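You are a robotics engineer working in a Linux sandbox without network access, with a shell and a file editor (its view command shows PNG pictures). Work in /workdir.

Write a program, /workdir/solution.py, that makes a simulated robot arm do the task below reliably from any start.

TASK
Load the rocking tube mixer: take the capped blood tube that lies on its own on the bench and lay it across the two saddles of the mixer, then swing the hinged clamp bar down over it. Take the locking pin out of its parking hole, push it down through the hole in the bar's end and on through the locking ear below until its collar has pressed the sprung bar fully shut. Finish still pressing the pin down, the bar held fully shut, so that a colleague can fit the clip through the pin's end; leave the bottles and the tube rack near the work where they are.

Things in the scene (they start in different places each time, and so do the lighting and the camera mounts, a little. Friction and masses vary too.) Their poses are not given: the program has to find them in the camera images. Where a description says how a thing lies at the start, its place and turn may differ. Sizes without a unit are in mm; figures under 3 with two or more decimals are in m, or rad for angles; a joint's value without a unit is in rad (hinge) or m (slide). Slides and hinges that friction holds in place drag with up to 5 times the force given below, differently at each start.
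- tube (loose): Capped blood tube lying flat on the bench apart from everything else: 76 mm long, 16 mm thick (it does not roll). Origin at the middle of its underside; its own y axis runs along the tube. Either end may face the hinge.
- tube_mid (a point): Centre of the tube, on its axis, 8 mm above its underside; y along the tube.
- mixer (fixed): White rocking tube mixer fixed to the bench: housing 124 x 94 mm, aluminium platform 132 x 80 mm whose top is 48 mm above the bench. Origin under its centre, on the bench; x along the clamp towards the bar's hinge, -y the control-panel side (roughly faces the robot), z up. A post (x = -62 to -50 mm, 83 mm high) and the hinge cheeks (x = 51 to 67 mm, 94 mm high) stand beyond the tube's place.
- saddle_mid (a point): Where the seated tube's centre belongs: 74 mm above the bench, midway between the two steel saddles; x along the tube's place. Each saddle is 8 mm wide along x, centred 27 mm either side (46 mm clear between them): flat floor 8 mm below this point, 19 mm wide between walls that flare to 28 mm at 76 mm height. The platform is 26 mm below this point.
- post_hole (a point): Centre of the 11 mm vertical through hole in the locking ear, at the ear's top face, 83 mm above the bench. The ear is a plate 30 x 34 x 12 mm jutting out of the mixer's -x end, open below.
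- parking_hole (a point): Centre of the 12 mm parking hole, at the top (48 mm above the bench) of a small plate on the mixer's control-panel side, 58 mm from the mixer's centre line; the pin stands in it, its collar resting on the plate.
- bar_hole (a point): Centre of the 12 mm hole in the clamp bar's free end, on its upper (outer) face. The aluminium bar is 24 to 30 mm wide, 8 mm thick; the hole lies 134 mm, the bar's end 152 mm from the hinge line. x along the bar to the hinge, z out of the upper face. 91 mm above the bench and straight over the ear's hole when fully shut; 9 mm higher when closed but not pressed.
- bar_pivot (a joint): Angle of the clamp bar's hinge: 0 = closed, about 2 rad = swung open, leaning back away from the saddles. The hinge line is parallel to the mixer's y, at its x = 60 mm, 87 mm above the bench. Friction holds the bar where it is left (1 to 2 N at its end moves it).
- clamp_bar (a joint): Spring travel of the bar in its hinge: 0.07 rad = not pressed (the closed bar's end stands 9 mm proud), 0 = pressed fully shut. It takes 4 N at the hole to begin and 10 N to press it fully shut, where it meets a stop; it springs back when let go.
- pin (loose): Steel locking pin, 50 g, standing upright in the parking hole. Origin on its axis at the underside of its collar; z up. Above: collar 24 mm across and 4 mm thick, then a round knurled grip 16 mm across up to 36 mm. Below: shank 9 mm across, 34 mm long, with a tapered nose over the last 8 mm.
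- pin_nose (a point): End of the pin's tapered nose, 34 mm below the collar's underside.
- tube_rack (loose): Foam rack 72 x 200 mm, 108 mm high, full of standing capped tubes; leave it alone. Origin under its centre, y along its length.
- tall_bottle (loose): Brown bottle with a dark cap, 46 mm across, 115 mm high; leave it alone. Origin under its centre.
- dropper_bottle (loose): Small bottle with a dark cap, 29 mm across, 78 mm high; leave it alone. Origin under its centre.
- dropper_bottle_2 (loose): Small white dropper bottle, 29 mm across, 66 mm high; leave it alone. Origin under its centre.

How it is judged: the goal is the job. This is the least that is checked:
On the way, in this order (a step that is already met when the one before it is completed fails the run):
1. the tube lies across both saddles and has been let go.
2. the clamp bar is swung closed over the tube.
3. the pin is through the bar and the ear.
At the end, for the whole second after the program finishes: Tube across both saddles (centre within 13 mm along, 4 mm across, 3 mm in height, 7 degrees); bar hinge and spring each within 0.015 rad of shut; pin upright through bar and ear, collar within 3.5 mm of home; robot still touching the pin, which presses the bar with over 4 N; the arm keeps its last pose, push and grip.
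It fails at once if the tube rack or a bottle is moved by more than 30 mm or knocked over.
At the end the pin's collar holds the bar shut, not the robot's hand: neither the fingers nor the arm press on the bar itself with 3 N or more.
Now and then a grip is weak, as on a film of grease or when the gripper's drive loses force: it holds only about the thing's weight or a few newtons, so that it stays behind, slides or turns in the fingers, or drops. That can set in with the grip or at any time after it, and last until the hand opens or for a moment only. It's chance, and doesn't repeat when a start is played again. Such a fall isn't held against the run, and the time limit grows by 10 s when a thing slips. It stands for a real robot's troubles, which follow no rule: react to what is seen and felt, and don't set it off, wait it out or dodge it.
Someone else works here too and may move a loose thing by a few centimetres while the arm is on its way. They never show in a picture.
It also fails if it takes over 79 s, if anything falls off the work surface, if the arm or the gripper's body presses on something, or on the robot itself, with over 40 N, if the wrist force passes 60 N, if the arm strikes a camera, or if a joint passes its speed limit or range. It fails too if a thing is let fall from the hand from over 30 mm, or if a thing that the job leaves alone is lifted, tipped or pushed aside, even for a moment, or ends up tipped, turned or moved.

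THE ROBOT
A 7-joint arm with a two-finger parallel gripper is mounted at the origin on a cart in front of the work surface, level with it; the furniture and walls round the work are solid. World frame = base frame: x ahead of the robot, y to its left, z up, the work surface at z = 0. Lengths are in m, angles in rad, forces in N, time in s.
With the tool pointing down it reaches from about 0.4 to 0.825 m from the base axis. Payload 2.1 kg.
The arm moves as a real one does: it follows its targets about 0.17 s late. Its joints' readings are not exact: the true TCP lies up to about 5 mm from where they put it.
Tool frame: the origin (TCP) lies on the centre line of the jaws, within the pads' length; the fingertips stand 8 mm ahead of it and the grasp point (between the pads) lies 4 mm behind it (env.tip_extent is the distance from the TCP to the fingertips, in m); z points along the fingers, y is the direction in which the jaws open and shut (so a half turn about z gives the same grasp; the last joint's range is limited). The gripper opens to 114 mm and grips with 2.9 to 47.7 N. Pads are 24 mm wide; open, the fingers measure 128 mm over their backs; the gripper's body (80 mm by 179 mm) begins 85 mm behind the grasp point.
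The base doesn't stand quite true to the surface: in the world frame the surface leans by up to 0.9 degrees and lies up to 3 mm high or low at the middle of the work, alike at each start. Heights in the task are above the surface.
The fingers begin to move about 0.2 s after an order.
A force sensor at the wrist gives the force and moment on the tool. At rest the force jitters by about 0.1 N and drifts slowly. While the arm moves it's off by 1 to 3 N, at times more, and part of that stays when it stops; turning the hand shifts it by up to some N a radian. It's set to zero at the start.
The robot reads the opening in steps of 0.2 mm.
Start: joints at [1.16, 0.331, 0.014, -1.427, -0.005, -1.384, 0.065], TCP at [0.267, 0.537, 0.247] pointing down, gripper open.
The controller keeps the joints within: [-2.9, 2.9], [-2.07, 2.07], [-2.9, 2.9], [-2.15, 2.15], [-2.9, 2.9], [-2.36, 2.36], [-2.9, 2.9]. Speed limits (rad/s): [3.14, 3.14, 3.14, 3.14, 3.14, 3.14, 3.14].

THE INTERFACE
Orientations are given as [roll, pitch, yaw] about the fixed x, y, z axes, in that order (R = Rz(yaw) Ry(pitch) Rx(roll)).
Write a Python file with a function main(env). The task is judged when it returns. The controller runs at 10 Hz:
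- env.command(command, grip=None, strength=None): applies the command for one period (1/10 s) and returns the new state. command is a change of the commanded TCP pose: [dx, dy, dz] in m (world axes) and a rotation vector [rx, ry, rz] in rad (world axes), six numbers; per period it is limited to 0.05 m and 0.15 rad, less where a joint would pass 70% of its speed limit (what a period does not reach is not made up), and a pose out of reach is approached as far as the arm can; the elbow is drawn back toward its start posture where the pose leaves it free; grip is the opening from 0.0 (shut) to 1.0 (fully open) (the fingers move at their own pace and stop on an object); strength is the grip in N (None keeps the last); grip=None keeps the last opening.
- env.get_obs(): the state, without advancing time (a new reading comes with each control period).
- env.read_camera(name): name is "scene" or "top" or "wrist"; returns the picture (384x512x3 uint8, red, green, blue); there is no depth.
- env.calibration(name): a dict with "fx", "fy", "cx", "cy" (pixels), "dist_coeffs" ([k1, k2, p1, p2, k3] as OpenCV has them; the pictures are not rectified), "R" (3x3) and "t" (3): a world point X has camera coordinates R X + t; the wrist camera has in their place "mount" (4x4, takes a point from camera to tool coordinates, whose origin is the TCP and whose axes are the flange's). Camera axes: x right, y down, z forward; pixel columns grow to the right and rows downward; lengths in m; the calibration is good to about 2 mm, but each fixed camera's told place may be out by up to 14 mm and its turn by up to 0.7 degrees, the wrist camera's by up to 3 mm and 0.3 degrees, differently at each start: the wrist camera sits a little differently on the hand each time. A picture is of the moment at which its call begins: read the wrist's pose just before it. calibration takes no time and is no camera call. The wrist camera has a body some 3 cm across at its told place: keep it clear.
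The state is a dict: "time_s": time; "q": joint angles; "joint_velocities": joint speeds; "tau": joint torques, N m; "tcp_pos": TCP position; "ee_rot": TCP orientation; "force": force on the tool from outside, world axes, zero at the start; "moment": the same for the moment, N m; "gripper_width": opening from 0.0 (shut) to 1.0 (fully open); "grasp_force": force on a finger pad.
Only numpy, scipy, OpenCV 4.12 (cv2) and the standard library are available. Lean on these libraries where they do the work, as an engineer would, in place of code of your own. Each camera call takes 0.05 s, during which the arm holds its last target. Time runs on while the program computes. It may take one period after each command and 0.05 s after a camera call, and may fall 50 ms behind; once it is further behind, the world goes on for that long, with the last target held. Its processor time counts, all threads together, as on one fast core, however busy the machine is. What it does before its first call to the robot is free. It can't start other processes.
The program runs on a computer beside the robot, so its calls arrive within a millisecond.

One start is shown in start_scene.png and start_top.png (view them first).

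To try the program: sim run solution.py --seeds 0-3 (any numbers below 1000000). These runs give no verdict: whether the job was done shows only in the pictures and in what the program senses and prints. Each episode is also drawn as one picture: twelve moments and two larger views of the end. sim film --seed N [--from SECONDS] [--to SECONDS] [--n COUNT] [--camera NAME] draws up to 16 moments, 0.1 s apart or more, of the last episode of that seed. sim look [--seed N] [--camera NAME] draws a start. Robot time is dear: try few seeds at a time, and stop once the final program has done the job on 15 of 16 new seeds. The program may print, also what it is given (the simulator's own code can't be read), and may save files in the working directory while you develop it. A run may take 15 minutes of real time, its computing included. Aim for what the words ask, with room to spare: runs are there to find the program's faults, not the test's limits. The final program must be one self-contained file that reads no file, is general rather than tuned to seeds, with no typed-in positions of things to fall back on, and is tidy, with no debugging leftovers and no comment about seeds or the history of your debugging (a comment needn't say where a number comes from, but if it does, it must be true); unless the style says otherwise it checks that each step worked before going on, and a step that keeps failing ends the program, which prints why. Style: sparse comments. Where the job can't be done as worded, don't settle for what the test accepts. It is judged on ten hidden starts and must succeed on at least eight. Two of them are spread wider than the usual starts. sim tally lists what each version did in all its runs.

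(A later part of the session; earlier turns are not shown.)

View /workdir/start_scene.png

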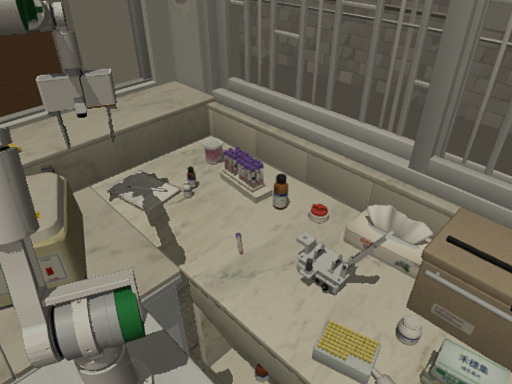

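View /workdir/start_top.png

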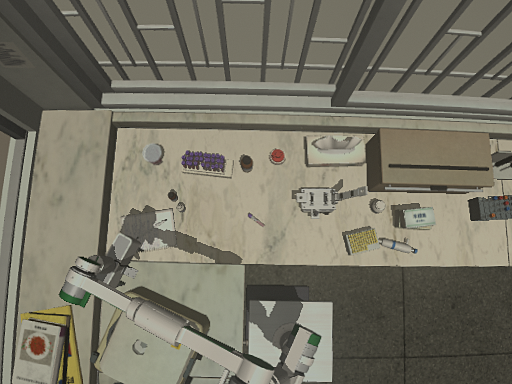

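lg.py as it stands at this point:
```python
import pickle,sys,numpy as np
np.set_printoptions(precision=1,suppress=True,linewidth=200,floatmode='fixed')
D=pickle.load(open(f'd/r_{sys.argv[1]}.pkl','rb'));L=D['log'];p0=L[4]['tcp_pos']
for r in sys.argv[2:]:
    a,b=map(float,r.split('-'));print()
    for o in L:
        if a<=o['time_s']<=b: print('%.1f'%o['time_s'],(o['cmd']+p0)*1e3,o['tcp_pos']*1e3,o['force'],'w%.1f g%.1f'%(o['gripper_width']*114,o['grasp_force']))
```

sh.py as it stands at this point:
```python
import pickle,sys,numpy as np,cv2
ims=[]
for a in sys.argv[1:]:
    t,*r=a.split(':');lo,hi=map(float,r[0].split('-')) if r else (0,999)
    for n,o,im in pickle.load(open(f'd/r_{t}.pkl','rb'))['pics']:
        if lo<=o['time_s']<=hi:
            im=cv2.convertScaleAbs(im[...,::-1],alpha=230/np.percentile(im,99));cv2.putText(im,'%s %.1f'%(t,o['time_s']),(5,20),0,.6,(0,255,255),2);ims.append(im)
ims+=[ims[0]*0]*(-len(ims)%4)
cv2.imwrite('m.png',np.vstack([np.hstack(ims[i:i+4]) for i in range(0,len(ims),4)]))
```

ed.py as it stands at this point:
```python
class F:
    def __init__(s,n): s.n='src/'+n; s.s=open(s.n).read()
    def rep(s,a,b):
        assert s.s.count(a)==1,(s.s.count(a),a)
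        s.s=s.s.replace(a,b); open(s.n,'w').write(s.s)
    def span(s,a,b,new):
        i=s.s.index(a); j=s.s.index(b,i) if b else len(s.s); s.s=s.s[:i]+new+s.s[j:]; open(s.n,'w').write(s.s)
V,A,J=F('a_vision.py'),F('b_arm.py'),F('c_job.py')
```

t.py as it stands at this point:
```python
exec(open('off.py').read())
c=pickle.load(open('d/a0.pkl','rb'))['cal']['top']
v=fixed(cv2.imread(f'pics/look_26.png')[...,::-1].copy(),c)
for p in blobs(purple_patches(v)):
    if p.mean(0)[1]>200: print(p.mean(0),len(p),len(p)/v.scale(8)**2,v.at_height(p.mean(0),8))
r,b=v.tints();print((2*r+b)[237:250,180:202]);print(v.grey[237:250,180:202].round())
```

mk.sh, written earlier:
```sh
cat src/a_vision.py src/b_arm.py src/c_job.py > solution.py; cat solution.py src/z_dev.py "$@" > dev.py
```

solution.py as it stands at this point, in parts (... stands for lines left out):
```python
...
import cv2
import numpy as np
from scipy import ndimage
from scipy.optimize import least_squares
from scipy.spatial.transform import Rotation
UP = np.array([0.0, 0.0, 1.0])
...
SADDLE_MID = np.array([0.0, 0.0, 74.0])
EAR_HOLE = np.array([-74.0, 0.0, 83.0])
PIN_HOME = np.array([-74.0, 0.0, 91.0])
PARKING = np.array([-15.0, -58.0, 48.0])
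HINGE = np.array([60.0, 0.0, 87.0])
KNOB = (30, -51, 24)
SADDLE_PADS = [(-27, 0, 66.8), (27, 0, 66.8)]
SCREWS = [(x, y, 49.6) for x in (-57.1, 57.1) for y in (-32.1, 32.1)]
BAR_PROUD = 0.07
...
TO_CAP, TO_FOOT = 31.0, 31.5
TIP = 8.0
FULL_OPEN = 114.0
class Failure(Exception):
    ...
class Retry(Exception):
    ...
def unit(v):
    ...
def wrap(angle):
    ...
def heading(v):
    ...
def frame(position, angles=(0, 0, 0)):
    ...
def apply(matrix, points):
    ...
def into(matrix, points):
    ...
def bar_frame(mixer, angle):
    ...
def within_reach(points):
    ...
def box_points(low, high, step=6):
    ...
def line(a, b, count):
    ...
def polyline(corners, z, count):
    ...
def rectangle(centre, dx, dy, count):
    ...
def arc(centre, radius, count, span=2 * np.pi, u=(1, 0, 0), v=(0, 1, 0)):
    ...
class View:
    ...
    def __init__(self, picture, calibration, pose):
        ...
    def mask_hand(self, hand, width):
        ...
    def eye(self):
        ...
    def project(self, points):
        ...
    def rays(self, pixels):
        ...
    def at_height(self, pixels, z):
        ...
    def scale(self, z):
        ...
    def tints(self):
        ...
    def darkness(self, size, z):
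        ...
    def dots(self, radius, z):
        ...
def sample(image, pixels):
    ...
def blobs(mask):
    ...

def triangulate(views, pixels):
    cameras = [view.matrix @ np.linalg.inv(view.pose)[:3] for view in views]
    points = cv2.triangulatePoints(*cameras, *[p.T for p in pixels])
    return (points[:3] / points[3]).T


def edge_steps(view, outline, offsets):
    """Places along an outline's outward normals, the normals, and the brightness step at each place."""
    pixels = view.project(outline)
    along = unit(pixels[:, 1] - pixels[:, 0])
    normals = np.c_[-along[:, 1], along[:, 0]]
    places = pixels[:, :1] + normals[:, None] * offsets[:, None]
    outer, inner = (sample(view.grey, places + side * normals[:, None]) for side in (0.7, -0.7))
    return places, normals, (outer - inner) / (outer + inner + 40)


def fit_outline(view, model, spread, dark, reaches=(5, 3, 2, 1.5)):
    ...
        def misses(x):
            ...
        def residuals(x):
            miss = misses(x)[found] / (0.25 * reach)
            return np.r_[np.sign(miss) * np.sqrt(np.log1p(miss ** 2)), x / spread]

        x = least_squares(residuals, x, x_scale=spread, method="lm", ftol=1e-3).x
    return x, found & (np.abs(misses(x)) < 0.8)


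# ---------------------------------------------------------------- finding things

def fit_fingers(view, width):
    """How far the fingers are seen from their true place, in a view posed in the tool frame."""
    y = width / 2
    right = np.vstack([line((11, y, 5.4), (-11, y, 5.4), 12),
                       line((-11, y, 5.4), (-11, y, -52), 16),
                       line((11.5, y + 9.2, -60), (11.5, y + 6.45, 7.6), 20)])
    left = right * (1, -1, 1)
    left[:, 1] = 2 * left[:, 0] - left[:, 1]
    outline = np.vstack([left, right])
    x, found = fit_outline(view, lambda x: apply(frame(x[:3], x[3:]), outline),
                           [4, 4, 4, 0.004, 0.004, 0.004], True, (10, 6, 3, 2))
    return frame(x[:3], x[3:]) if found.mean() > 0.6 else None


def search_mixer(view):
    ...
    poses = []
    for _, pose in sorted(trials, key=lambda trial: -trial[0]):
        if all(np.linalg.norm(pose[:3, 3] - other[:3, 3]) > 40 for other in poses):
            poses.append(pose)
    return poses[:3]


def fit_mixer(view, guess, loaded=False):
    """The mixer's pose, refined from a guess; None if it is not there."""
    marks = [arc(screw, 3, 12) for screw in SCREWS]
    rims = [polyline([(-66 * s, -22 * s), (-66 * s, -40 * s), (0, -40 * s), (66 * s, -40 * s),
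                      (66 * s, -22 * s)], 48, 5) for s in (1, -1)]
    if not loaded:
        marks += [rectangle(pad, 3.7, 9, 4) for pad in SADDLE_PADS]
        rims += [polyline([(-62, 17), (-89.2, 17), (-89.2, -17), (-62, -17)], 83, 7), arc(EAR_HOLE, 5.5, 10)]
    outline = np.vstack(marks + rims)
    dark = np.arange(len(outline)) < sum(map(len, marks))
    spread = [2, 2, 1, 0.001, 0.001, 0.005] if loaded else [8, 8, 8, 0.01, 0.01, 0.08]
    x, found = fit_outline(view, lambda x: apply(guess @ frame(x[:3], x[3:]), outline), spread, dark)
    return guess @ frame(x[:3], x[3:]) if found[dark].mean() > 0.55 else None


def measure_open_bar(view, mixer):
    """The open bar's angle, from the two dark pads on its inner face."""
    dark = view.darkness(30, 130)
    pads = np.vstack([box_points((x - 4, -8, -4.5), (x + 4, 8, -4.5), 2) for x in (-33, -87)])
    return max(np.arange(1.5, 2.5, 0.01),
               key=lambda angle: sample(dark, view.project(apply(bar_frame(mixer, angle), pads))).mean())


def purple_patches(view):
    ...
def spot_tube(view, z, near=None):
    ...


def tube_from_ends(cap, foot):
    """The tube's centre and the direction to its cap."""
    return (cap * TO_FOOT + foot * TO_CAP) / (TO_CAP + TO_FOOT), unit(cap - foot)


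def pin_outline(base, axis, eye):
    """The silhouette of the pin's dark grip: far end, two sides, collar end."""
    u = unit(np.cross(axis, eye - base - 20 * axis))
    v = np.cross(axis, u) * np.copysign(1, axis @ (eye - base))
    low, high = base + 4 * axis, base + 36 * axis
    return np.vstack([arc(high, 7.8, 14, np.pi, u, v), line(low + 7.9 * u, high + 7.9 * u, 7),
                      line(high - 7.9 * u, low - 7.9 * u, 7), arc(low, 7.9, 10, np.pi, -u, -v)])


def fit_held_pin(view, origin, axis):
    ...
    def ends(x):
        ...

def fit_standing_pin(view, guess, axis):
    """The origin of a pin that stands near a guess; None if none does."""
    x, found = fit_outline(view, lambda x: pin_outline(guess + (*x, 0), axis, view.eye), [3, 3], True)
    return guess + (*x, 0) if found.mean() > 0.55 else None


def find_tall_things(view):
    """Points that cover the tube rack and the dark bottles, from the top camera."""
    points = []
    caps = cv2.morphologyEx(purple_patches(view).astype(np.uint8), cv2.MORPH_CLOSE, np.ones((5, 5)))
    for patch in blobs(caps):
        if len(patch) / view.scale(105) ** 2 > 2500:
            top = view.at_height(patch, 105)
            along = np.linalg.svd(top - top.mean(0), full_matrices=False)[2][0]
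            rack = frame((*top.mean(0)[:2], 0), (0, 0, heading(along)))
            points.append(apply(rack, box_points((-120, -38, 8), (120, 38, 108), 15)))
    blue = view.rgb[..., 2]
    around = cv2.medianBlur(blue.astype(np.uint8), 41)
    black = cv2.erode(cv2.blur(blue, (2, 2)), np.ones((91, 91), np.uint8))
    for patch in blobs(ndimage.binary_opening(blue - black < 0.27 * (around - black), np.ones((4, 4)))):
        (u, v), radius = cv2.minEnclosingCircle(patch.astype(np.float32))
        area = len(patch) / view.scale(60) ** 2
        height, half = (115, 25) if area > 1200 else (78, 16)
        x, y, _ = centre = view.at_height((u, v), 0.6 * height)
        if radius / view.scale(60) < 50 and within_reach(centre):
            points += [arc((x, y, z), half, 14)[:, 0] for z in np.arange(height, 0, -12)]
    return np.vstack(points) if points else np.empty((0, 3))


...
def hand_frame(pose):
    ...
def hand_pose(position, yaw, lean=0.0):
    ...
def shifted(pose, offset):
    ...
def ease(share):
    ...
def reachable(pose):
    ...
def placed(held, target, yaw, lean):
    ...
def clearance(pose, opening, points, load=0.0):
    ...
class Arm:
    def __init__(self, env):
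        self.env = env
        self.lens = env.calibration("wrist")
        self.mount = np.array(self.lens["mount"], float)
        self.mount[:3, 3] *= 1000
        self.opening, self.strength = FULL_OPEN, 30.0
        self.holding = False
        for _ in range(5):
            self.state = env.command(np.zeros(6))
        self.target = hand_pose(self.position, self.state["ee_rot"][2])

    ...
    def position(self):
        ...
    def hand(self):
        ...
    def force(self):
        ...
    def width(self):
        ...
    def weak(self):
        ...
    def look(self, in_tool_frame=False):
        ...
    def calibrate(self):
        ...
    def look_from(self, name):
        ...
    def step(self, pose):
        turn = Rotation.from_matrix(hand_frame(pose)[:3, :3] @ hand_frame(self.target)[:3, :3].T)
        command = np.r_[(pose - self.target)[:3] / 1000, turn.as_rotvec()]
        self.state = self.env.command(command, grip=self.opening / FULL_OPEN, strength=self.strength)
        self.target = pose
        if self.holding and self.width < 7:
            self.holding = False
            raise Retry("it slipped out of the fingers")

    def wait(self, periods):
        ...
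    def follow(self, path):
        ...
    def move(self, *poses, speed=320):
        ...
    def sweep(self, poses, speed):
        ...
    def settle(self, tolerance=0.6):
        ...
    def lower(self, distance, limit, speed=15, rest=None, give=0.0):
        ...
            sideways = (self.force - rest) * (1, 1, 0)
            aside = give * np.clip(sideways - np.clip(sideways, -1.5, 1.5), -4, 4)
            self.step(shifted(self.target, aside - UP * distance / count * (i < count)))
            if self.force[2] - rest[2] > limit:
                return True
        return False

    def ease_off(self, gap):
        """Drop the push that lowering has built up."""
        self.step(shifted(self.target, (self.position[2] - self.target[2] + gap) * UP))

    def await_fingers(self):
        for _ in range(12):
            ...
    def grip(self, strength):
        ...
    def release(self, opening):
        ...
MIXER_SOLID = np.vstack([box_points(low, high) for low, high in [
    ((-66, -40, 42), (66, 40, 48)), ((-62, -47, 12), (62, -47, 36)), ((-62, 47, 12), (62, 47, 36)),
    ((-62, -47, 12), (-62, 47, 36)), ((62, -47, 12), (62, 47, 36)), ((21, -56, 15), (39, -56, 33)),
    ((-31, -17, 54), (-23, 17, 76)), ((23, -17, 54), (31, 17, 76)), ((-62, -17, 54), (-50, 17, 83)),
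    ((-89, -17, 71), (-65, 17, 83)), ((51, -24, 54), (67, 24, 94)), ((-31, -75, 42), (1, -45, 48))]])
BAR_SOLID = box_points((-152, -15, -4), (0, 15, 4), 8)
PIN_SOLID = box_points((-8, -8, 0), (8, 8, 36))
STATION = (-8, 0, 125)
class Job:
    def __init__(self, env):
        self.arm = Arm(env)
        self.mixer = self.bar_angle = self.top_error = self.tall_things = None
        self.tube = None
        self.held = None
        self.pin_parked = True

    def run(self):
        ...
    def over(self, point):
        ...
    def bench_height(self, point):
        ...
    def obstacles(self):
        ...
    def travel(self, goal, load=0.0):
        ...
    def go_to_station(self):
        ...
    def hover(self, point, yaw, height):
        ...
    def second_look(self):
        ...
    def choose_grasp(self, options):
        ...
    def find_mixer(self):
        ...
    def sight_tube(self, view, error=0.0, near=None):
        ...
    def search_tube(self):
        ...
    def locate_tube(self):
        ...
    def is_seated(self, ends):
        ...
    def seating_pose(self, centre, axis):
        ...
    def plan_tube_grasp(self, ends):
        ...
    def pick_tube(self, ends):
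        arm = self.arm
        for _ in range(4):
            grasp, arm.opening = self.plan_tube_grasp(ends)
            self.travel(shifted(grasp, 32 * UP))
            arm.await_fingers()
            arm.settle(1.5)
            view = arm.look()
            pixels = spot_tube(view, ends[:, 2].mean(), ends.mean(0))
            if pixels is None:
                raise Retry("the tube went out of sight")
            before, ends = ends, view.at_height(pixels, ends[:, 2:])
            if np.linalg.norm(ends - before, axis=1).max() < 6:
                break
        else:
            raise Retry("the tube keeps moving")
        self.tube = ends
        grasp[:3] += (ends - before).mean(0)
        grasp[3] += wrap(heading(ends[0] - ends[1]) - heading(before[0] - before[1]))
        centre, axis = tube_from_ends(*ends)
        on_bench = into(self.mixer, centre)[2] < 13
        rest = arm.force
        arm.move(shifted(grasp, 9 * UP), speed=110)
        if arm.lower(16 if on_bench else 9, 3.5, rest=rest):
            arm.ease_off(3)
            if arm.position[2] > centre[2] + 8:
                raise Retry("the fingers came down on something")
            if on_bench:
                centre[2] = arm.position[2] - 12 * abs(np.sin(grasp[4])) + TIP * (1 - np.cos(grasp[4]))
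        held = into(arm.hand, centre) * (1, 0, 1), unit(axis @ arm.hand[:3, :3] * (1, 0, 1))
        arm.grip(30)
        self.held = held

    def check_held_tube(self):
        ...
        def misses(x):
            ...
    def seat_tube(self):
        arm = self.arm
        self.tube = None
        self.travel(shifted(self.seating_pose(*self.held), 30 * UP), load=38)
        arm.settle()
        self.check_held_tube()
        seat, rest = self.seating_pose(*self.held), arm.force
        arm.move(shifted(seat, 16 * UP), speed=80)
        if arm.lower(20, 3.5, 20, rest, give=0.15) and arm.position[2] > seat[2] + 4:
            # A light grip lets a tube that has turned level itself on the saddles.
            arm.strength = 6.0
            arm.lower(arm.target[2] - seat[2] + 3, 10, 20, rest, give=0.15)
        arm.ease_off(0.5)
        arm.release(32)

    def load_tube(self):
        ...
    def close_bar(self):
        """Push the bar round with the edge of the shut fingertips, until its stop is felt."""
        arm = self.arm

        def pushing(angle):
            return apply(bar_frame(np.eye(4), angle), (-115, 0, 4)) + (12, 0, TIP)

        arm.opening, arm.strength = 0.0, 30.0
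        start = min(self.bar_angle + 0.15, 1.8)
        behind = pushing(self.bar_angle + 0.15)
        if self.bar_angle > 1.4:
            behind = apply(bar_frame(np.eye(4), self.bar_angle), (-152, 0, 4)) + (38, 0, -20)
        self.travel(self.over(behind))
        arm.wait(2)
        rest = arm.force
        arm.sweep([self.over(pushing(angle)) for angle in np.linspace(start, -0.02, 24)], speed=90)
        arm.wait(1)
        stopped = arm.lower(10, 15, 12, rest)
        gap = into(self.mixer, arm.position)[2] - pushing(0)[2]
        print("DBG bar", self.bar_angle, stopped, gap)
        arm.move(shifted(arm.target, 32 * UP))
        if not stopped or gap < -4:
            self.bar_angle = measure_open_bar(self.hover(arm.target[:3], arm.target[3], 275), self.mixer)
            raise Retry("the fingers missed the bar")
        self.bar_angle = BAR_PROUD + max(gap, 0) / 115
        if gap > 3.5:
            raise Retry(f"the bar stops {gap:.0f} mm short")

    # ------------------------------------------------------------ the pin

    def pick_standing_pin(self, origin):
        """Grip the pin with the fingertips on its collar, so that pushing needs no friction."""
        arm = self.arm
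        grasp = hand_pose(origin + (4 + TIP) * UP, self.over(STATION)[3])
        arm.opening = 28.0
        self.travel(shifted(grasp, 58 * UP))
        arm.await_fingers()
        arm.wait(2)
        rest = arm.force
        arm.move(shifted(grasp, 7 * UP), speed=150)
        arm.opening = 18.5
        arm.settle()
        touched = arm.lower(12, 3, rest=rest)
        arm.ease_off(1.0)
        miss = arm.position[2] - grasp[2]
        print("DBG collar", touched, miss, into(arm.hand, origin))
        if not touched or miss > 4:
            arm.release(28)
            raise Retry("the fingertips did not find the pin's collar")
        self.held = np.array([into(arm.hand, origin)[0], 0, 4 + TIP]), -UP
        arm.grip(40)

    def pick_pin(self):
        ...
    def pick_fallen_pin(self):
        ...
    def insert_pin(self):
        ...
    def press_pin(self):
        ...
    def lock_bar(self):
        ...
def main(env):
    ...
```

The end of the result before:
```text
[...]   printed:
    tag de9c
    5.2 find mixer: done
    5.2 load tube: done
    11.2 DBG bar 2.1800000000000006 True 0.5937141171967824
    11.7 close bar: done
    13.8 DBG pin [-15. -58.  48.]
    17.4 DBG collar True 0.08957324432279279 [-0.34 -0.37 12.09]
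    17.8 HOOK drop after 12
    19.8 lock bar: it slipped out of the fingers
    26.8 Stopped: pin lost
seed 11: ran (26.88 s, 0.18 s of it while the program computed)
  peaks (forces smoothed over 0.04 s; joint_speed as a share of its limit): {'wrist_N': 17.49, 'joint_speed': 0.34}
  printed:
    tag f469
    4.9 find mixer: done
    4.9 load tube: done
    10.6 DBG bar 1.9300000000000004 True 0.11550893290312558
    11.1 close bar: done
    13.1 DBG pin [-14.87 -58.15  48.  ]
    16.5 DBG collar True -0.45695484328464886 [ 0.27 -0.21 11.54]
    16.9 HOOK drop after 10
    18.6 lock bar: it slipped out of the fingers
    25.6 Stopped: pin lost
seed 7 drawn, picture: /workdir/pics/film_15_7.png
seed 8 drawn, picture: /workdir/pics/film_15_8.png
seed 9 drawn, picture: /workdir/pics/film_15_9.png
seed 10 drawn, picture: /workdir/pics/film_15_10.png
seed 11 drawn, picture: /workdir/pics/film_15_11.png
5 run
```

```bash
cd /workdir; python3 lg.py 5c27 16.4-18 22.9-25.1; python3 sh.py de9c:20-30 f469:19-30 59d1:24-31
```

View /workdir/m.png

```text

16.5 [442.3  49.0  55.2] [442.6  47.4  58.5] [0.3 0.4 5.9] w18.6 g3.0
16.6 [442.3  49.0  59.5] [442.6  47.4  58.3] [0.3 0.1 9.9] w18.6 g4.9
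16.7 [442.3  49.0  59.5] [442.6  47.4  58.3] [ 0.3 -0.0  9.4] w18.6 g4.8
16.8 [442.3  49.0  59.5] [442.6  47.4  58.4] [0.4 0.0 7.4] w18.6 g4.3
16.9 [442.3  49.0  59.5] [443.3  47.6  58.4] [1.8 0.1 6.1] w15.3 g44.5
17.0 [442.3  49.0  59.5] [443.3  47.6  58.5] [1.8 0.1 5.9] w15.3 g44.5
17.1 [442.3  49.0  64.2] [443.2  47.6  58.6] [2.5 0.1 5.0] w15.8 g10.4
17.2 [442.3  49.0  76.4] [441.9  47.7  59.9] [ 3.5  0.6 -1.5] w15.8 g10.0
17.3 [442.3  49.0  93.5] [441.7  48.1  68.3] [ 3.5  0.3 -1.4] w15.8 g10.4
17.4 [442.3  49.0 113.0] [440.7  47.8  82.2] [ 2.3  0.5 -0.2] w15.5 g10.4
17.5 [442.3  49.0 132.2] [439.5  47.2  99.0] [ 0.7 -0.7 -0.2] w4.4 g0.0
17.6 [446.7  49.4 132.2] [440.1  47.2 117.0] [ 0.3 -0.2  1.1] w0.5 g0.0
17.7 [457.8  50.6 132.2] [442.4  48.0 126.8] [0.7 0.4 0.3] w0.5 g0.0
17.8 [472.1  52.2 132.2] [449.9  48.7 131.4] [ 0.6  0.2 -0.3] w0.5 g0.0
17.9 [486.2  53.7 132.2] [462.4  49.8 132.6] [-0.3 -0.2 -0.1] w0.5 g0.0

23.0 [441.9  49.5  59.4] [443.2  48.2  58.4] [ 2.2 -0.1  6.4] w15.3 g43.8
23.1 [441.9  49.5  64.0] [443.0  48.2  58.5] [ 2.1 -0.1  4.6] w15.3 g43.7
23.2 [441.9  49.5  76.2] [442.0  48.0  59.8] [ 4.2  0.4 -2.0] w15.3 g43.3
23.3 [441.9  49.5  93.4] [441.9  48.0  68.4] [ 4.3 -0.2 -1.9] w15.3 g43.3
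23.4 [441.9  49.5 112.9] [441.8  48.0  82.4] [ 3.4 -0.1 -1.3] w15.3 g43.4
23.5 [441.9  49.5 132.1] [438.4  47.5  98.9] [ 1.0 -0.2 -0.9] w15.8 g4.5
23.6 [443.2  51.5 148.4] [437.9  47.4 117.2] [ 0.3 -0.1 -0.5] w15.3 g40.0
23.7 [448.5  60.1 159.3] [439.6  48.3 134.7] [ 0.5 -0.2  0.1] w15.3 g40.0
23.8 [456.7  73.0 162.2] [442.4  51.7 148.5] [ 1.4 -0.6 -0.1] w15.3 g40.0
23.9 [466.0  87.9 162.2] [449.4  59.5 157.8] [ 0.9 -1.5 -0.3] w15.3 g40.0
24.0 [475.1 102.4 162.2] [458.9  74.7 161.5] [ 0.1 -1.3 -0.1] w15.3 g40.0
24.1 [482.3 113.8 162.2] [468.6  93.8 162.1] [ 0.6 -0.8 -0.4] w15.3 g40.0
24.2 [486.1 119.9 162.2] [477.8 107.0 162.3] [ 0.3 -0.1 -0.4] w15.3 g40.0
24.3 [486.3 120.3 162.2] [483.0 115.0 162.1] [ 1.2  0.1 -0.5] w15.3 g40.0
24.4 [486.3 120.3 162.2] [485.4 118.1 162.1] [ 0.6 -0.0 -0.6] w15.3 g40.0
24.5 [486.3 120.3 162.2] [486.2 118.7 162.2] [ 0.7 -0.2 -0.5] w15.3 g40.0
24.6 [486.3 120.3 162.2] [486.4 119.1 162.3] [ 0.9 -0.1 -0.5] w15.3 g40.0
24.7 [486.3 120.3 162.2] [486.5 119.4 162.3] [ 0.8 -0.3 -0.4] w15.3 g40.0
24.8 [486.3 120.3 162.2] [486.6 119.0 162.3] [ 0.5 -0.2 -0.4] w15.3 g40.0
24.9 [486.4 120.0 162.2] [486.6 118.7 162.3] [ 0.7 -0.2 -0.3] w15.3 g40.0
25.0 [486.4 120.0 162.2] [486.7 118.4 162.3] [ 0.7 -0.2 -0.4] w15.3 g40.0
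```

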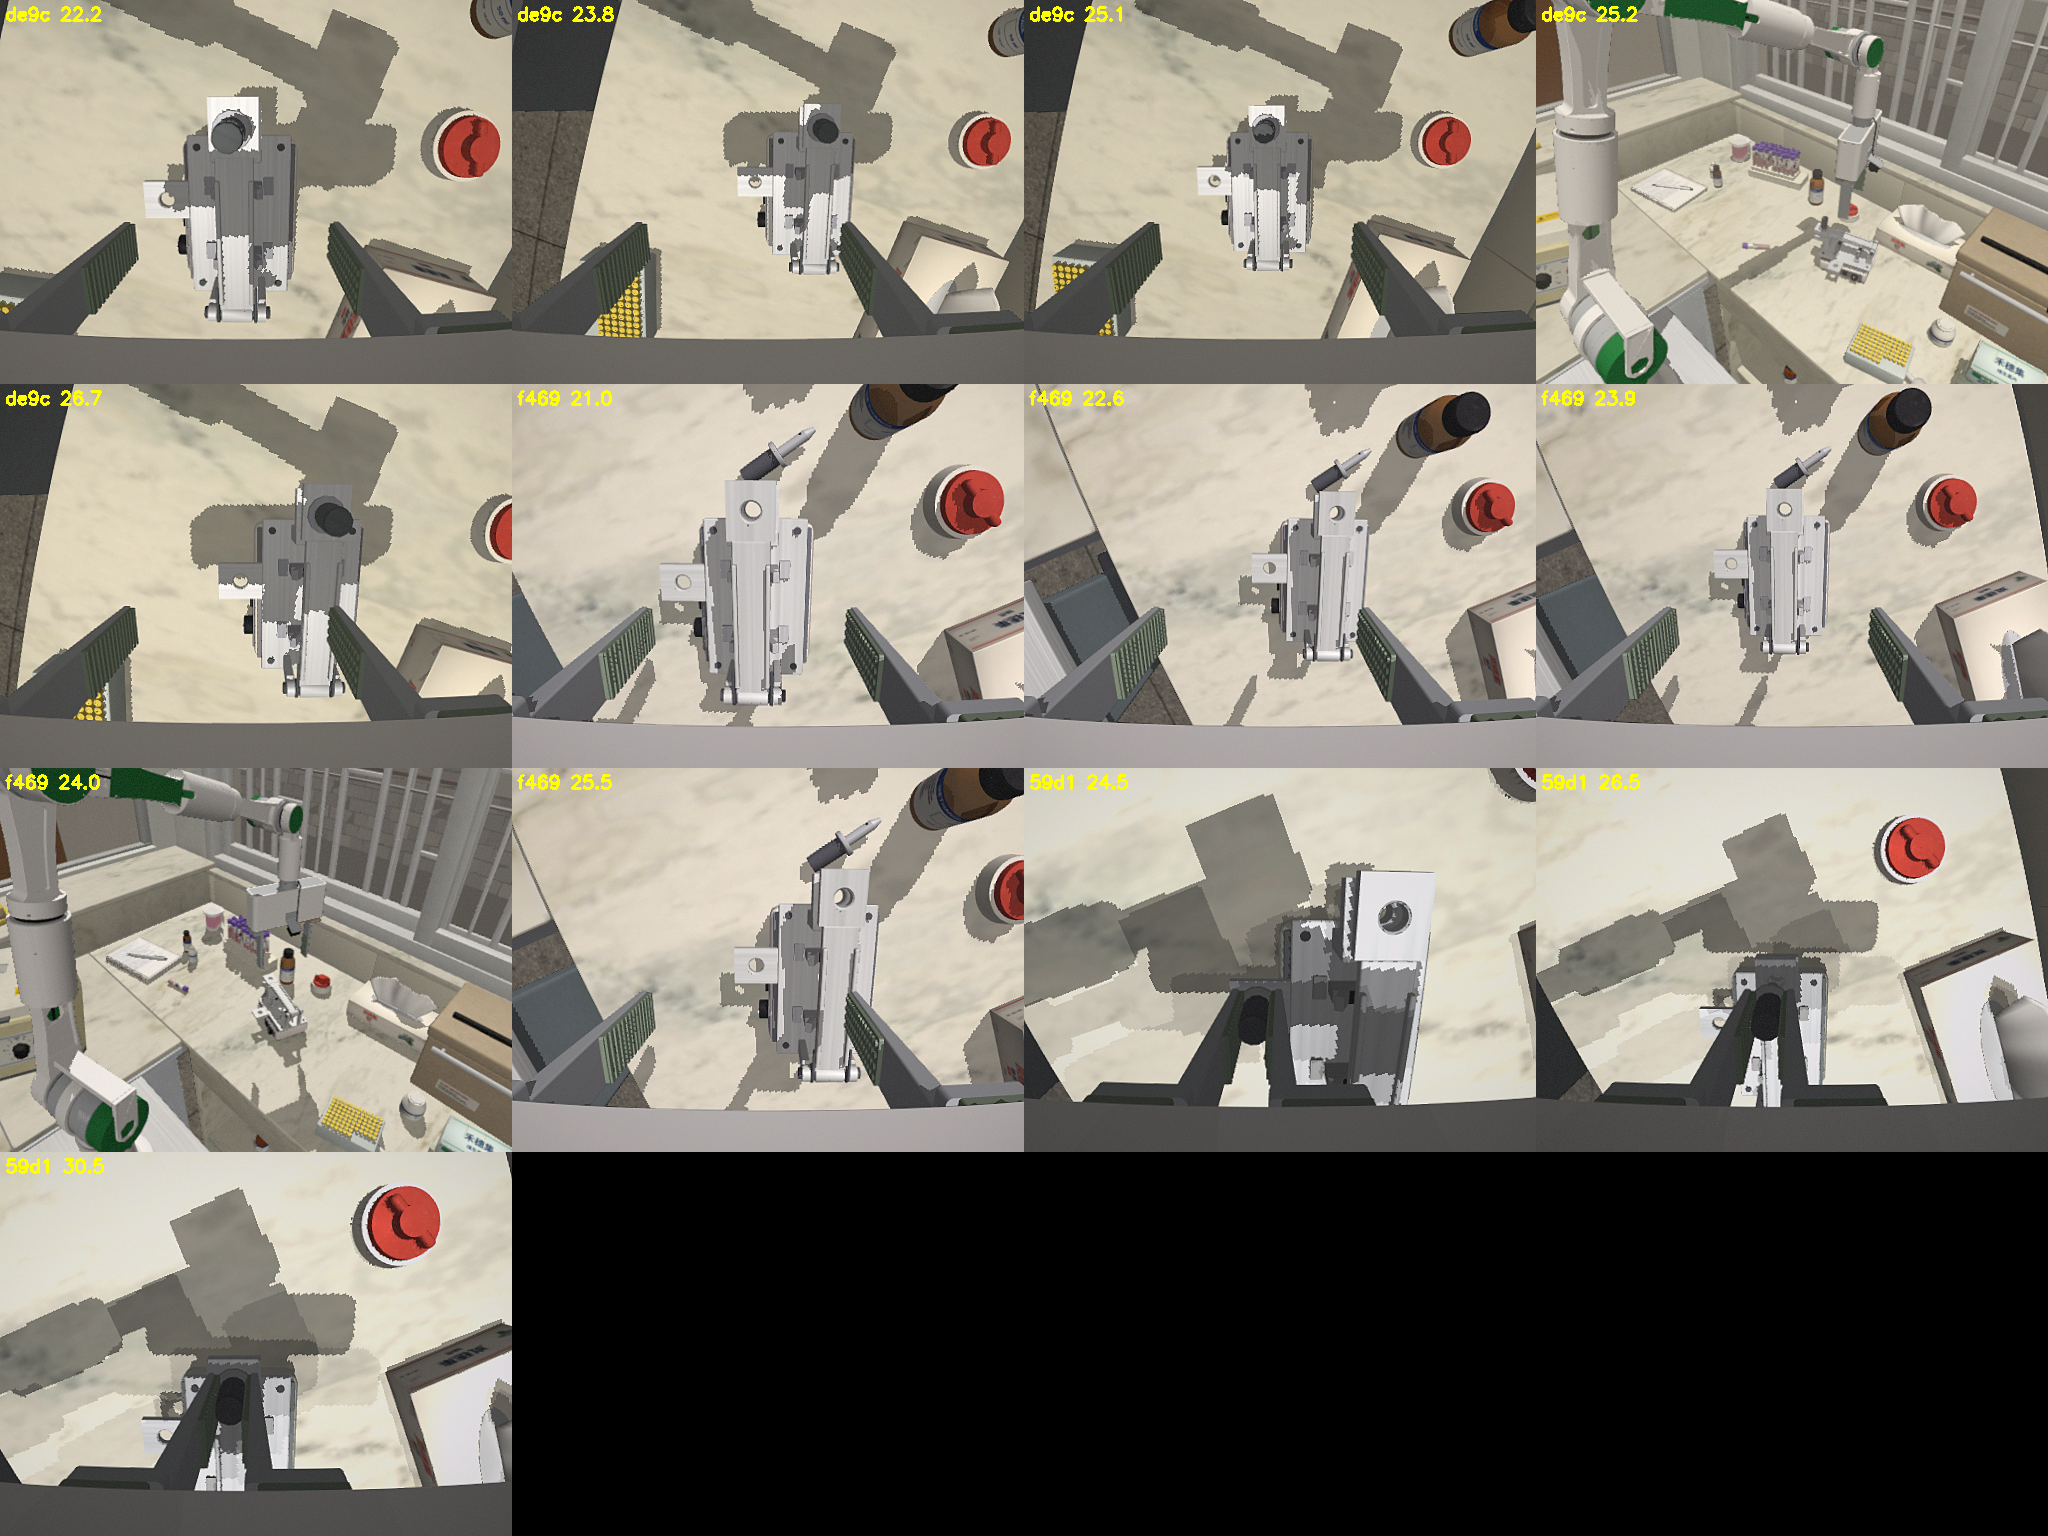

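```bash
cd /workdir; python3 - <<'E'
from ed import *
V.span("def edge_steps","# ---------------------------------------------------------------- finding",'''def edge_steps(view, outline, offsets, gap=0.7):
    """Places along an outline's outward normals, the normals, and the brightness step at each place."""
    pixels = view.project(outline)
    along = unit(pixels[:, 1] - pixels[:, 0])
    normals = np.c_[-along[:, 1], along[:, 0]]
    places = pixels[:, :1] + normals[:, None] * offsets[:, None]
    outer, inner = (sample(view.grey, places + side * normals[:, None]) for side in (gap, -gap))
    return places, normals, (outer - inner) / (outer + inner + 40)


def fit_outline(views, model, spread, dark, reaches=(5, 3, 2, 1.5)):
    """Fit the outline model(x, view) to the pictures' edges, x being expected within spread of zero.

    dark marks the pieces that are darker inside. Returns x and, view by view, which pieces found their edge.
    """
    x = np.zeros(len(spread))
    for reach in reaches:
        offsets = np.linspace(-reach, reach, 41)
        places, normals, steps = map(np.array, zip(*[edge_steps(view, model(x, view), offsets) for view in views]))
        steps = np.where(np.reshape(dark, (-1, 1)), steps, np.abs(steps))
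        best = steps.argmax(-1)
        found = (steps.max(-1) > 0.03) & (best > 0) & (best < len(offsets) - 1)
        edges = np.take_along_axis(places, best[..., None, None], 2)[:, :, 0]

        def misses(x):
            return np.sum(([view.project(model(x, view)[:, 0]) for view in views] - edges) * normals, -1)

        def residuals(x):
            miss = misses(x)[found] / (0.25 * reach)
            return np.r_[np.sign(miss) * np.sqrt(np.log1p(miss ** 2)), x / spread]

        x = least_squares(residuals, x, x_scale=spread, method="lm", ftol=1e-3).x
    return x, found & (np.abs(misses(x)) < 0.8)


''')
V.rep("fit_outline(view, lambda x: apply(frame(","fit_outline([view], lambda x, _: apply(frame(")
V.span("def fit_mixer","def measure_open_bar",'''def fit_mixer(view, guess):
    """The mixer's pose, refined from a guess; None if it is not there."""
    marks = [arc(screw, 3, 12) for screw in SCREWS] + [rectangle(pad, 3.7, 9, 4) for pad in SADDLE_PADS]
    platform = np.array([(-66, -22), (-66, -40), (0, -40), (66, -40), (66, -22)])
    ear = [(-62, 17), (-89.2, 17), (-89.2, -17), (-62, -17)]
    outline = np.vstack([*marks, polyline(platform, 48, 5), polyline(-platform, 48, 5),
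                         polyline(ear, 83, 7), arc(EAR_HOLE, 5.5, 10)])
    dark = np.arange(len(outline)) < sum(map(len, marks))
    x, found = fit_outline([view], lambda x, _: apply(guess @ frame(x[:3], x[3:]), outline),
                           [8, 8, 8, 0.01, 0.01, 0.08], dark)
    return guess @ frame(x[:3], x[3:]) if found[:, dark].mean() > 0.55 else None


''')
V.span("def pin_outline","def find_tall_things",'''def pin_outline(origin, axis, eye):
    """The pin's silhouette: the top, sides and collar end of its dark grip, then its shank and nose."""
    u = unit(np.cross(axis, eye - origin))
    v = np.cross(axis, u)
    low, high = origin + 4 * axis, origin + 36 * axis
    pieces = [arc(high, 7.8, 14, np.pi, u, v * np.copysign(1, axis @ (eye - high))),
              line(low + 7.9 * u, high + 7.9 * u, 7), line(high - 7.9 * u, low - 7.9 * u, 7),
              arc(low, 7.9, 10, np.pi, -u, -v)]
    for side in (u, -u):
        shoulder = origin - 26 * axis + 4.5 * side
        pieces += [line(origin + 4.5 * side, shoulder, 7), line(shoulder, origin - 34 * axis + 2 * side, 2)]
    return np.vstack(pieces)


PIN_PARTS = np.repeat(["top", "side", "collar", "shank"], [14, 14, 10, 18])


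def slipped_pin(origin, axis, slide, turn):
    """The pin's origin and axis in the tool frame after it has slid down and turned in the fingers."""
    turned = apply(frame((0, 0, 0), (0, turn, 0)), axis)
    return origin + 20 * axis - (20 + slide) * turned, turned


def fit_held_pin(view, origin, axis):
    """The pin's slide and turn in the fingers, in a view posed in the tool frame; None if unclear."""
    def ends(x):
        return pin_outline(*slipped_pin(origin, axis, *x), view.eye)[np.r_[3:11, 30:36]]

    slides = np.arange(-2.0, 26)
    steps = [edge_steps(view, ends((s, 0)), np.arange(-2.0, 3))[2].max(1).clip(0, 0.2).mean() for s in slides]
    start = np.array([slides[np.argmax(steps - 0.0005 * np.abs(slides))], 0])
    x, found = fit_outline([view], lambda x, _: ends(start + x), [8, 0.3], True, (6, 3, 2))
    return start + x if found.mean() > 0.75 else None


def fit_parked_pin(view, mixer):
    """The origin and axis of the pin if it stands in the parking hole; else None."""
    hole, axis, grip = apply(mixer, PARKING), mixer[:3, 2], PIN_PARTS != "shank"
    x, found = fit_outline([view], lambda x, _: pin_outline(hole + (*x, 0), axis, view.eye)[grip], [3, 3], True)
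    return (hole + (*x, 0), axis) if found.mean() > 0.55 and np.linalg.norm(x) < 3 else None


def fit_pin(views, origin, axis, rise=6.0, tip=0.12):
    """Refine the pin's origin and axis; also gives the share of its outline that was found."""
    standing = axis[2] > 0.7
    seen = (PIN_PARTS != "shank") | (not standing)
    turns = np.eye(3)[:2] if standing else np.array([unit(np.cross(UP, axis)), UP])

    def pose(x):
        turned = unit(axis + x[3:] @ turns)
        return origin + x[:3] + 18 * (axis - turned), turned

    x, found = fit_outline(views, lambda x, view: pin_outline(*pose(x), view.eye)[seen],
                           [4, 4, rise, tip if standing else 0.2, tip], np.isin(PIN_PARTS[seen], ["side", "collar"]))
    return *pose(x), found.mean()


def search_lying_pin(views, mixer):
    """Likely origins and axes of a pin that lies on the bench or on the mixer, best first."""
    trials = []
    shifts = box_points((-9, -4, 0), (9, 4, 0), 3)
    for view in views:
        dark = cv2.GaussianBlur(view.darkness(34, 20) * view.free, (0, 0), 5 * view.scale(20))
        peaks = np.argwhere((dark == cv2.dilate(dark, np.ones((13, 13)))) & (dark > 0.2))
        for row, column in sorted(peaks, key=lambda peak: -dark[tuple(peak)])[:12]:
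            for level in (10, 58, 66):
                grip = view.at_height((column, row), mixer[2, 3] + level)
                if level > 10 and np.any(np.abs(into(mixer, grip)[:2]) > 80):
                    continue
                for yaw in np.radians(np.arange(0, 360, 12)):
                    turn = frame((0, 0, 0), (0, PIN_DROOP, yaw))
                    axis, moves = turn[:3, 0], apply(turn, shifts)
                    score = 0
                    for other in views:
                        outlines = pin_outline(grip - 20 * axis, axis, other.eye) + moves[:, None, None]
                        steps = edge_steps(other, outlines.reshape(-1, 2, 3), np.zeros(1), 2.2)[2]
                        steps = steps.reshape(len(moves), -1)
                        score += np.where(PIN_PARTS == "shank", np.abs(steps), steps).clip(-0.15, 0.15).mean(1)
                    trials.append((score.max(), grip - 20 * axis + moves[score.argmax()], axis))
    guesses = []
    for _, origin, axis in sorted(trials, key=lambda trial: -trial[0])[:100]:
        if all(np.linalg.norm(origin - other) > 12 for other, _ in guesses):
            guesses.append((origin, axis))
    return guesses[:5]


def find_pin(views, mixer):
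    """The pin's origin and axis from two views, standing in either hole or fallen; None if unseen."""
    holes = [PARKING, PIN_HOME + 9.5 * UP, PIN_HOME + 24 * UP]
    fits = [fit_pin(views, apply(mixer, hole), mixer[:3, 2], 3, 0.03) for hole in holes]
    if max(fit[2] for fit in fits) < 0.72:
        fits += [fit_pin(views, *guess) for guess in search_lying_pin(views, mixer)]
    print("DBG fits", [(into(mixer, f[0]).round().tolist(), round(float(f[2]), 2)) for f in fits])
    origin, axis, share = max(fits, key=lambda fit: fit[2])
    return (origin, axis) if share > 0.58 else None


''')
V.rep("TIP = 8.0","# A fallen pin rests on its collar and the end of its grip, which slopes down by this angle.\nPIN_DROOP = np.arctan(4 / 32)\n\nTIP = 8.0")
A.span("    def lower","    def ease_off",'''    def give_way(self, rest, give):
        """A small step to the side that the hand is being pushed to."""
        sideways = (self.force - rest) * (1, 1, 0)
        return give * np.clip(sideways - np.clip(sideways, -1.5, 1.5), -4, 4)

    def lower(self, distance, limit, rest, speed=15, give=0.0):
        """Go down until the upward force has risen from its rest value by limit; say whether it did."""
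        count = max(1, int(np.ceil(10 * distance / speed)))
        for i in range(count + 2):
            self.step(shifted(self.target, self.give_way(rest, give) - UP * distance / count * (i < count)))
            if self.force[2] - rest[2] > limit:
                return True
        return False

    def lift(self, height, rest):
        """Raise what has just been gripped, gently; set it back if the grip turns out weak."""
        start = self.target
        for rise in np.diff(height * np.linspace(0, 1, int(height / 4) + 1) ** 1.4):
            self.step(shifted(self.target, self.give_way(rest, 0.15) + rise * UP))
            if self.weak:
                self.lower(self.target[2] - start[2], 5, rest, 35)
                self.release(26)
                raise Retry("the grip went weak")

''')
A.rep('''            self.holding = False
            raise''','''            self.holding = False
            self.wait(2)
            raise''')
J.rep("arm.lower(16 if on_bench else 9, 3.5, rest=rest)","arm.lower(16 if on_bench else 9, 3.5, rest)")
J.rep("        self.held = held\n","        self.held = held\n        arm.lift(12, rest)\n")
J.rep("arm.lower(20, 3.5, 20, rest, give=0.15)","arm.lower(20, 3.5, rest, 18, give=0.15)")
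J.rep("+ 3, 10, 20, rest, give","+ 3, 10, rest, 18, give")
J.rep("arm.lower(10, 15, 12, rest)","arm.lower(10, 15, rest, 12)")
J.span("    def pick_standing_pin","def main",'''    def locate_pin(self):
        arm = self.arm
        if self.pin_parked:
            self.go_to_station()
            pin = fit_parked_pin(arm.look(), self.mixer)
            if pin is not None:
                return pin
        for place in [(-25, -65, 0), (-110, -20, 0), (50, -90, 0), (-20, 110, 0), (-60, -170, 0)]:
            self.hover(apply(self.mixer, place), self.over(STATION)[3], 165)
            arm.release(FULL_OPEN)
            pin = find_pin([arm.look(), self.second_look()], self.mixer)
            if pin is not None:
                return pin
        raise Retry("the pin is nowhere to be seen")

    def grip_on_collar(self, depth):
        """Grip the pin with the fingertips on its collar, so that pushing it needs no friction."""
        arm = self.arm
        start = arm.position[2]
        touched = arm.lower(depth + 6, 3, self.rest)
        arm.ease_off(1.5)
        print("DBG collar", touched, start - arm.position[2] - depth)
        if not touched or start - arm.position[2] < depth - 5:
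            arm.release(28)
            raise Retry("the fingertips did not find the pin's collar")
        arm.grip(40)

    def pick_standing_pin(self, origin, axis):
        arm = self.arm
        middle = origin + 20 * axis
        grasp = hand_pose(middle + (TIP - 16) * UP, self.over(STATION)[3])
        arm.opening = 28.0
        self.travel(shifted(grasp, 50 * UP))
        arm.await_fingers()
        arm.wait(2)
        self.rest = arm.force
        arm.move(shifted(grasp, 7 * UP), speed=80)
        arm.opening = 18.5
        arm.settle()
        self.held = np.array([into(arm.hand, middle)[0], 0, 4 + TIP]), -UP
        self.grip_on_collar(7)

    def upright_pose(self, held, start):
        """The hand pose nearest to start that has the pin, held as given, at home; None if there is none."""
        origin, axis = held
        lean = np.arctan2(-axis[0], -axis[2])
        points, high = self.obstacles(), np.r_[start[:2], 190, start[3:]]
        for turn in sorted(np.arange(-10, 11) * 0.3, key=abs) if abs(lean) < 1.25 else []:
            pose = placed(origin, apply(self.mixer, PIN_HOME), start[3] + turn, lean)
            if all(map(reachable, [pose, *np.linspace(high, shifted(pose, 70 * UP), 15)])) \\
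                    and clearance(shifted(pose, 12 * UP), 16, points) > 2:
                return pose
        return None

    def lying_pin_grasps(self, origin, axis):
        """Costs and hand poses for a fallen pin. Only a hand that leans to the grip's end can right it."""
        options = []
        for side in (1, -1):
            for lean in (0.7, 0.5, 0.2, 0, -0.3, -0.6):
                corner = TIP * np.cos(lean) + 12 * abs(np.sin(lean))
                point = origin + 22 * axis + (corner - 7.5) * UP
                pose = hand_pose(point, heading(side * axis), side * lean)
                rights = self.upright_pose(in_hand(hand_frame(pose), origin, axis), pose) is not None
                cost = 4 * (0.7 - lean) if rights else 12 + 4 * abs(lean)
                options.append((cost + 0.5 * abs(pose[3] - self.arm.target[3]), pose))
        return options

    def pick_lying_pin(self, origin, axis):
        arm = self.arm
        on_bench = into(self.mixer, origin + 20 * axis)[2] < 16 and abs(axis[2] + PIN_DROOP) < 0.15
        if on_bench:
            middle = origin + 20 * axis
            axis = frame(middle, (0, PIN_DROOP, heading(axis)))[:3, 0]
            origin = np.r_[middle[:2], self.bench_height(middle) + 10] - 20 * axis
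        grasp, arm.opening = self.choose_grasp(self.lying_pin_grasps(origin, axis))
        self.travel(shifted(grasp, 28 * UP))
        arm.await_fingers()
        arm.settle(1.0)
        *closer, share = fit_pin([arm.look()], origin, axis, 0.3, 0.005)
        print("DBG lying", into(self.mixer, origin), axis, grasp, closer[0] - origin, share)
        if share > 0.55:
            grasp[:3] += closer[0] - origin + 22 * (closer[1] - axis)
            grasp[3] += wrap(heading(closer[1]) - heading(axis))
            origin, axis = closer
        self.rest = arm.force
        arm.move(shifted(grasp, 8 * UP), speed=60)
        if arm.lower(14 if on_bench else 8, 3.5, self.rest):
            arm.ease_off(3)
            early = arm.position[2] - grasp[2] + 2
            if early > 7:
                raise Retry("the fingers came down on something")
            origin = origin + on_bench * early * UP
        self.held = in_hand(arm.hand, origin, axis)
        arm.grip(45)
        arm.lift(12, self.rest)

    def lay_pin_in_the_open(self):
        """Put the held pin down where a leaning hand has room to take it."""
        arm, points = self.arm, self.obstacles()
        origin, axis = self.held
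        side = np.sign(axis[0])
        lean = side * PIN_DROOP - np.arctan(axis[2] / axis[0])
        trials = []
        for spot in apply(self.mixer, box_points((-230, -130, 12), (-150, 30, 12), 40)):
            for towards in np.radians([-90, 60, 90, 120]):
                pose = placed(origin, spot, towards + np.pi * (side < 0), lean)
                leaning = np.r_[pose[:4], side * 0.7]
                if reachable(pose) and reachable(leaning):
                    room = min(clearance(pose, 36, points), clearance(leaning, 36, points), 35)
                    cost = 3 * abs(pose[3] - arm.target[3]) + 0.04 * np.linalg.norm(spot - arm.position)
                    trials.append((room - cost - 0.1 * abs(spot[0] - self.mixer[0, 3] + 30), pose))
        if not trials:
            raise Failure("there is no place to lay the pin down")
        pose = max(trials, key=lambda trial: trial[0])[1]
        self.travel(shifted(pose, 12 * UP), load=58)
        arm.wait(3)
        arm.lower(20, 3.5, arm.force)
        arm.ease_off(1.5)
        arm.release(36)
        self.hover(pose[:3], pose[3], 90)
        arm.release(FULL_OPEN)
        pin = find_pin([arm.look(), self.second_look()], self.mixer)
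        if pin is None:
            raise Retry("the pin is not where it was laid")
        return pin

    def carry_standing_pin(self):
        """Draw the pin out, bring it over the bar's hole and allow for any slip on the way."""
        arm = self.arm
        before = fit_held_pin(arm.look(in_tool_frame=True), *self.held)
        arm.lift(28, self.rest)
        self.pin_parked = False
        above = placed(self.held[0], apply(self.mixer, PIN_HOME) + 62 * UP, arm.target[3], 0)
        arm.move(np.r_[arm.target[:2], above[2:]], above, speed=180)
        arm.wait(1)
        after = fit_held_pin(arm.look(in_tool_frame=True), *self.held)
        print("DBG held", before, after, arm.state["grasp_force"])
        if before is not None and after is not None and np.any(np.abs(after - before) > (1.5, 0.03)):
            self.held = slipped_pin(*self.held, *(after - before))

    def insert_pin(self):
        """Lower the pin through the bar and the ear, feeling round for the holes if its nose is stopped."""
        arm = self.arm
        home = self.upright_pose(self.held, arm.target)
        if home is None:
            raise Failure("the pin cannot be brought upright over the bar")
        if np.linalg.norm(home[:2] - arm.target[:2]) > 20 or arm.target[2] < home[2]:
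            arm.move(np.r_[arm.target[:2], 190, arm.target[3:]], np.r_[home[:2], 190, home[3:]])
        arm.move(shifted(home, 50 * UP), speed=80)
        arm.settle()
        self.rest = arm.force
        turns = home[3] + np.radians([0, 180, 60, 120, 240, 300])
        for radius, turn in [(0, 0)] + [(radius, turn) for radius in (3.5, 7) for turn in turns]:
            start = shifted(home, (radius * np.cos(turn), radius * np.sin(turn), 50))
            arm.move(np.r_[arm.target[:2], start[2:]], start)
            stopped = arm.lower(37, 10, self.rest, 22, give=0.15)
            print("DBG insert", stopped, arm.position[2] - home[2], arm.force - self.rest)
            if not stopped or arm.position[2] - home[2] < 16:
                return
        raise Failure("the pin does not find its way through the bar and the ear")

    def press_pin(self):
        """Press the pin home and check by height and force that the bar is on its stop."""
        arm = self.arm
        home = apply(self.mixer, PIN_HOME)[2] + 4 + TIP
        for _ in range(3):
            arm.lower(max(arm.target[2] - home + 9, 2), 15, self.rest, 13, give=0.1)
            arm.wait(6)
            push, gap = (arm.force - self.rest)[2], arm.position[2] - home
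            if push > 15:
                break
        print(f"pressing with {push:.0f} N, {gap:+.1f} mm from the expected height")
        if push < 15 or abs(gap) > 2.8:
            arm.move(shifted(arm.target, 14 * UP), speed=30)
            self.let_pin_go()
            raise Retry("the pin is not firmly home")

    def let_pin_go(self):
        self.arm.release(34)
        self.arm.move(shifted(self.arm.target, 45 * UP))

    def lock_bar(self):
        arm = self.arm
        if not arm.holding:
            origin, axis = self.locate_pin()
            place = into(self.mixer, origin)
            print("DBG pin", place, axis)
            self.pin_parked = bool(np.linalg.norm(place - PARKING) < 8)
            if axis[2] > 0.9:
                self.pick_standing_pin(origin, axis)
                if np.linalg.norm(place - PIN_HOME) < 15:
                    return self.press_pin()
                self.carry_standing_pin()
            else:
                self.pick_lying_pin(origin, axis)
        if abs(self.held[1][0]) > 0.5 and self.upright_pose(self.held, arm.target) is None:
            self.pick_lying_pin(*self.lay_pin_in_the_open())
        self.insert_pin()
        slide = self.held[0][2] - 4 - TIP
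        if abs(arm.target[4]) > 0.12:
            arm.lower(8, 4, self.rest, give=0.15)
            self.let_pin_go()
            raise Retry("the pin is in, but has to be gripped afresh from above")
        if slide > 1.5:
            arm.release(18.5)
            self.grip_on_collar(slide + 4)
        self.press_pin()


''')
A.rep('''def ease(''','''def in_hand(hand, point, axis):
    """A thing's point and axis in the tool frame, once the closing jaws have centred it."""
    return into(hand, point) * (1, 0, 1), unit(axis @ hand[:3, :3] * (1, 0, 1))


def ease(''')
J.rep('''        held = into(arm.hand, centre) * (1, 0, 1), unit(axis @ arm.hand[:3, :3] * (1, 0, 1))
        arm.grip(30)
        self.held = held
''','''        self.held = in_hand(arm.hand, centre, axis)
        arm.grip(30)
''')
J.rep('''        self.tube = None
        self.held = None
''','''        self.tube = None  # where its ends were last seen
        self.held = None  # a point and the axis of the held thing, in the tool frame
        self.rest = None  # the force reading before the hand touched anything
''')
E
sh mk.sh; cat > t.py <<'E'
exec(open('off.py').read())
for t in ['de9c','f469']:
    V=load(t);M=fit_mixer(V[4],fit_mixer(V[2],search_mixer(V[2])[0]));W=[v for v in V if v.n=='wrist']
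    for pair in [W[-3:-1],[W[-4],W[-1]]]:
        t0=time.time();print(find_pin(pair,M),fit_parked_pin(W[-4],M),time.time()-t0)
E
python3 t.py
```

```text
DBG fits [([-14.0, -58.0, 50.0], 0.33), ([-73.0, -0.0, 102.0], 0.84), ([-73.0, -0.0, 103.0], 0.86)]
(array([519.13,   6.14, 101.56]), array([-0.01, -0.05,  1.  ])) None 0.2802274227142334
DBG fits [([-13.0, -55.0, 49.0], 0.09), ([-72.0, -0.0, 101.0], 0.71), ([-72.0, -0.0, 105.0], 0.47), ([36.0, -13.0, 65.0], 0.29), ([50.0, -54.0, 12.0], 0.38), ([68.0, 193.0, 9.0], 0.28), ([59.0, 153.0, 10.0], 0.34), ([9.0, -58.0, 13.0], 0.22)]
(array([519.41,   6.07, 100.36]), array([-0.  , -0.06,  1.  ])) None 2.716461181640625
DBG fits [([-14.0, -58.0, 46.0], 0.38), ([-76.0, 3.0, 95.0], 0.24), ([-74.0, -1.0, 116.0], 0.21), ([-118.0, 19.0, 17.0], 0.87), ([35.0, -46.0, 59.0], 0.51), ([-94.0, -15.0, 15.0], 0.58), ([46.0, -46.0, 14.0], 0.39), ([-107.0, 25.0, 16.0], 0.27)]
(array([572.39, 146.52,  16.62]), array([-0.94, -0.24, -0.23])) None 2.296842575073242
DBG fits [([-14.0, -58.0, 45.0], 0.3), ([-73.0, -0.0, 103.0], 0.2), ([-73.0, 0.0, 114.0], 0.13), ([-118.0, 19.0, 15.0], 0.88), ([51.0, -56.0, 8.0], 0.39), ([-95.0, -14.0, 12.0], 0.57), ([38.0, -45.0, 50.0], 0.42), ([-8.0, -47.0, 53.0], 0.4)]
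(array([572.33, 146.76,  15.17]), array([-0.95, -0.24, -0.2 ])) None 2.7192442417144775
```

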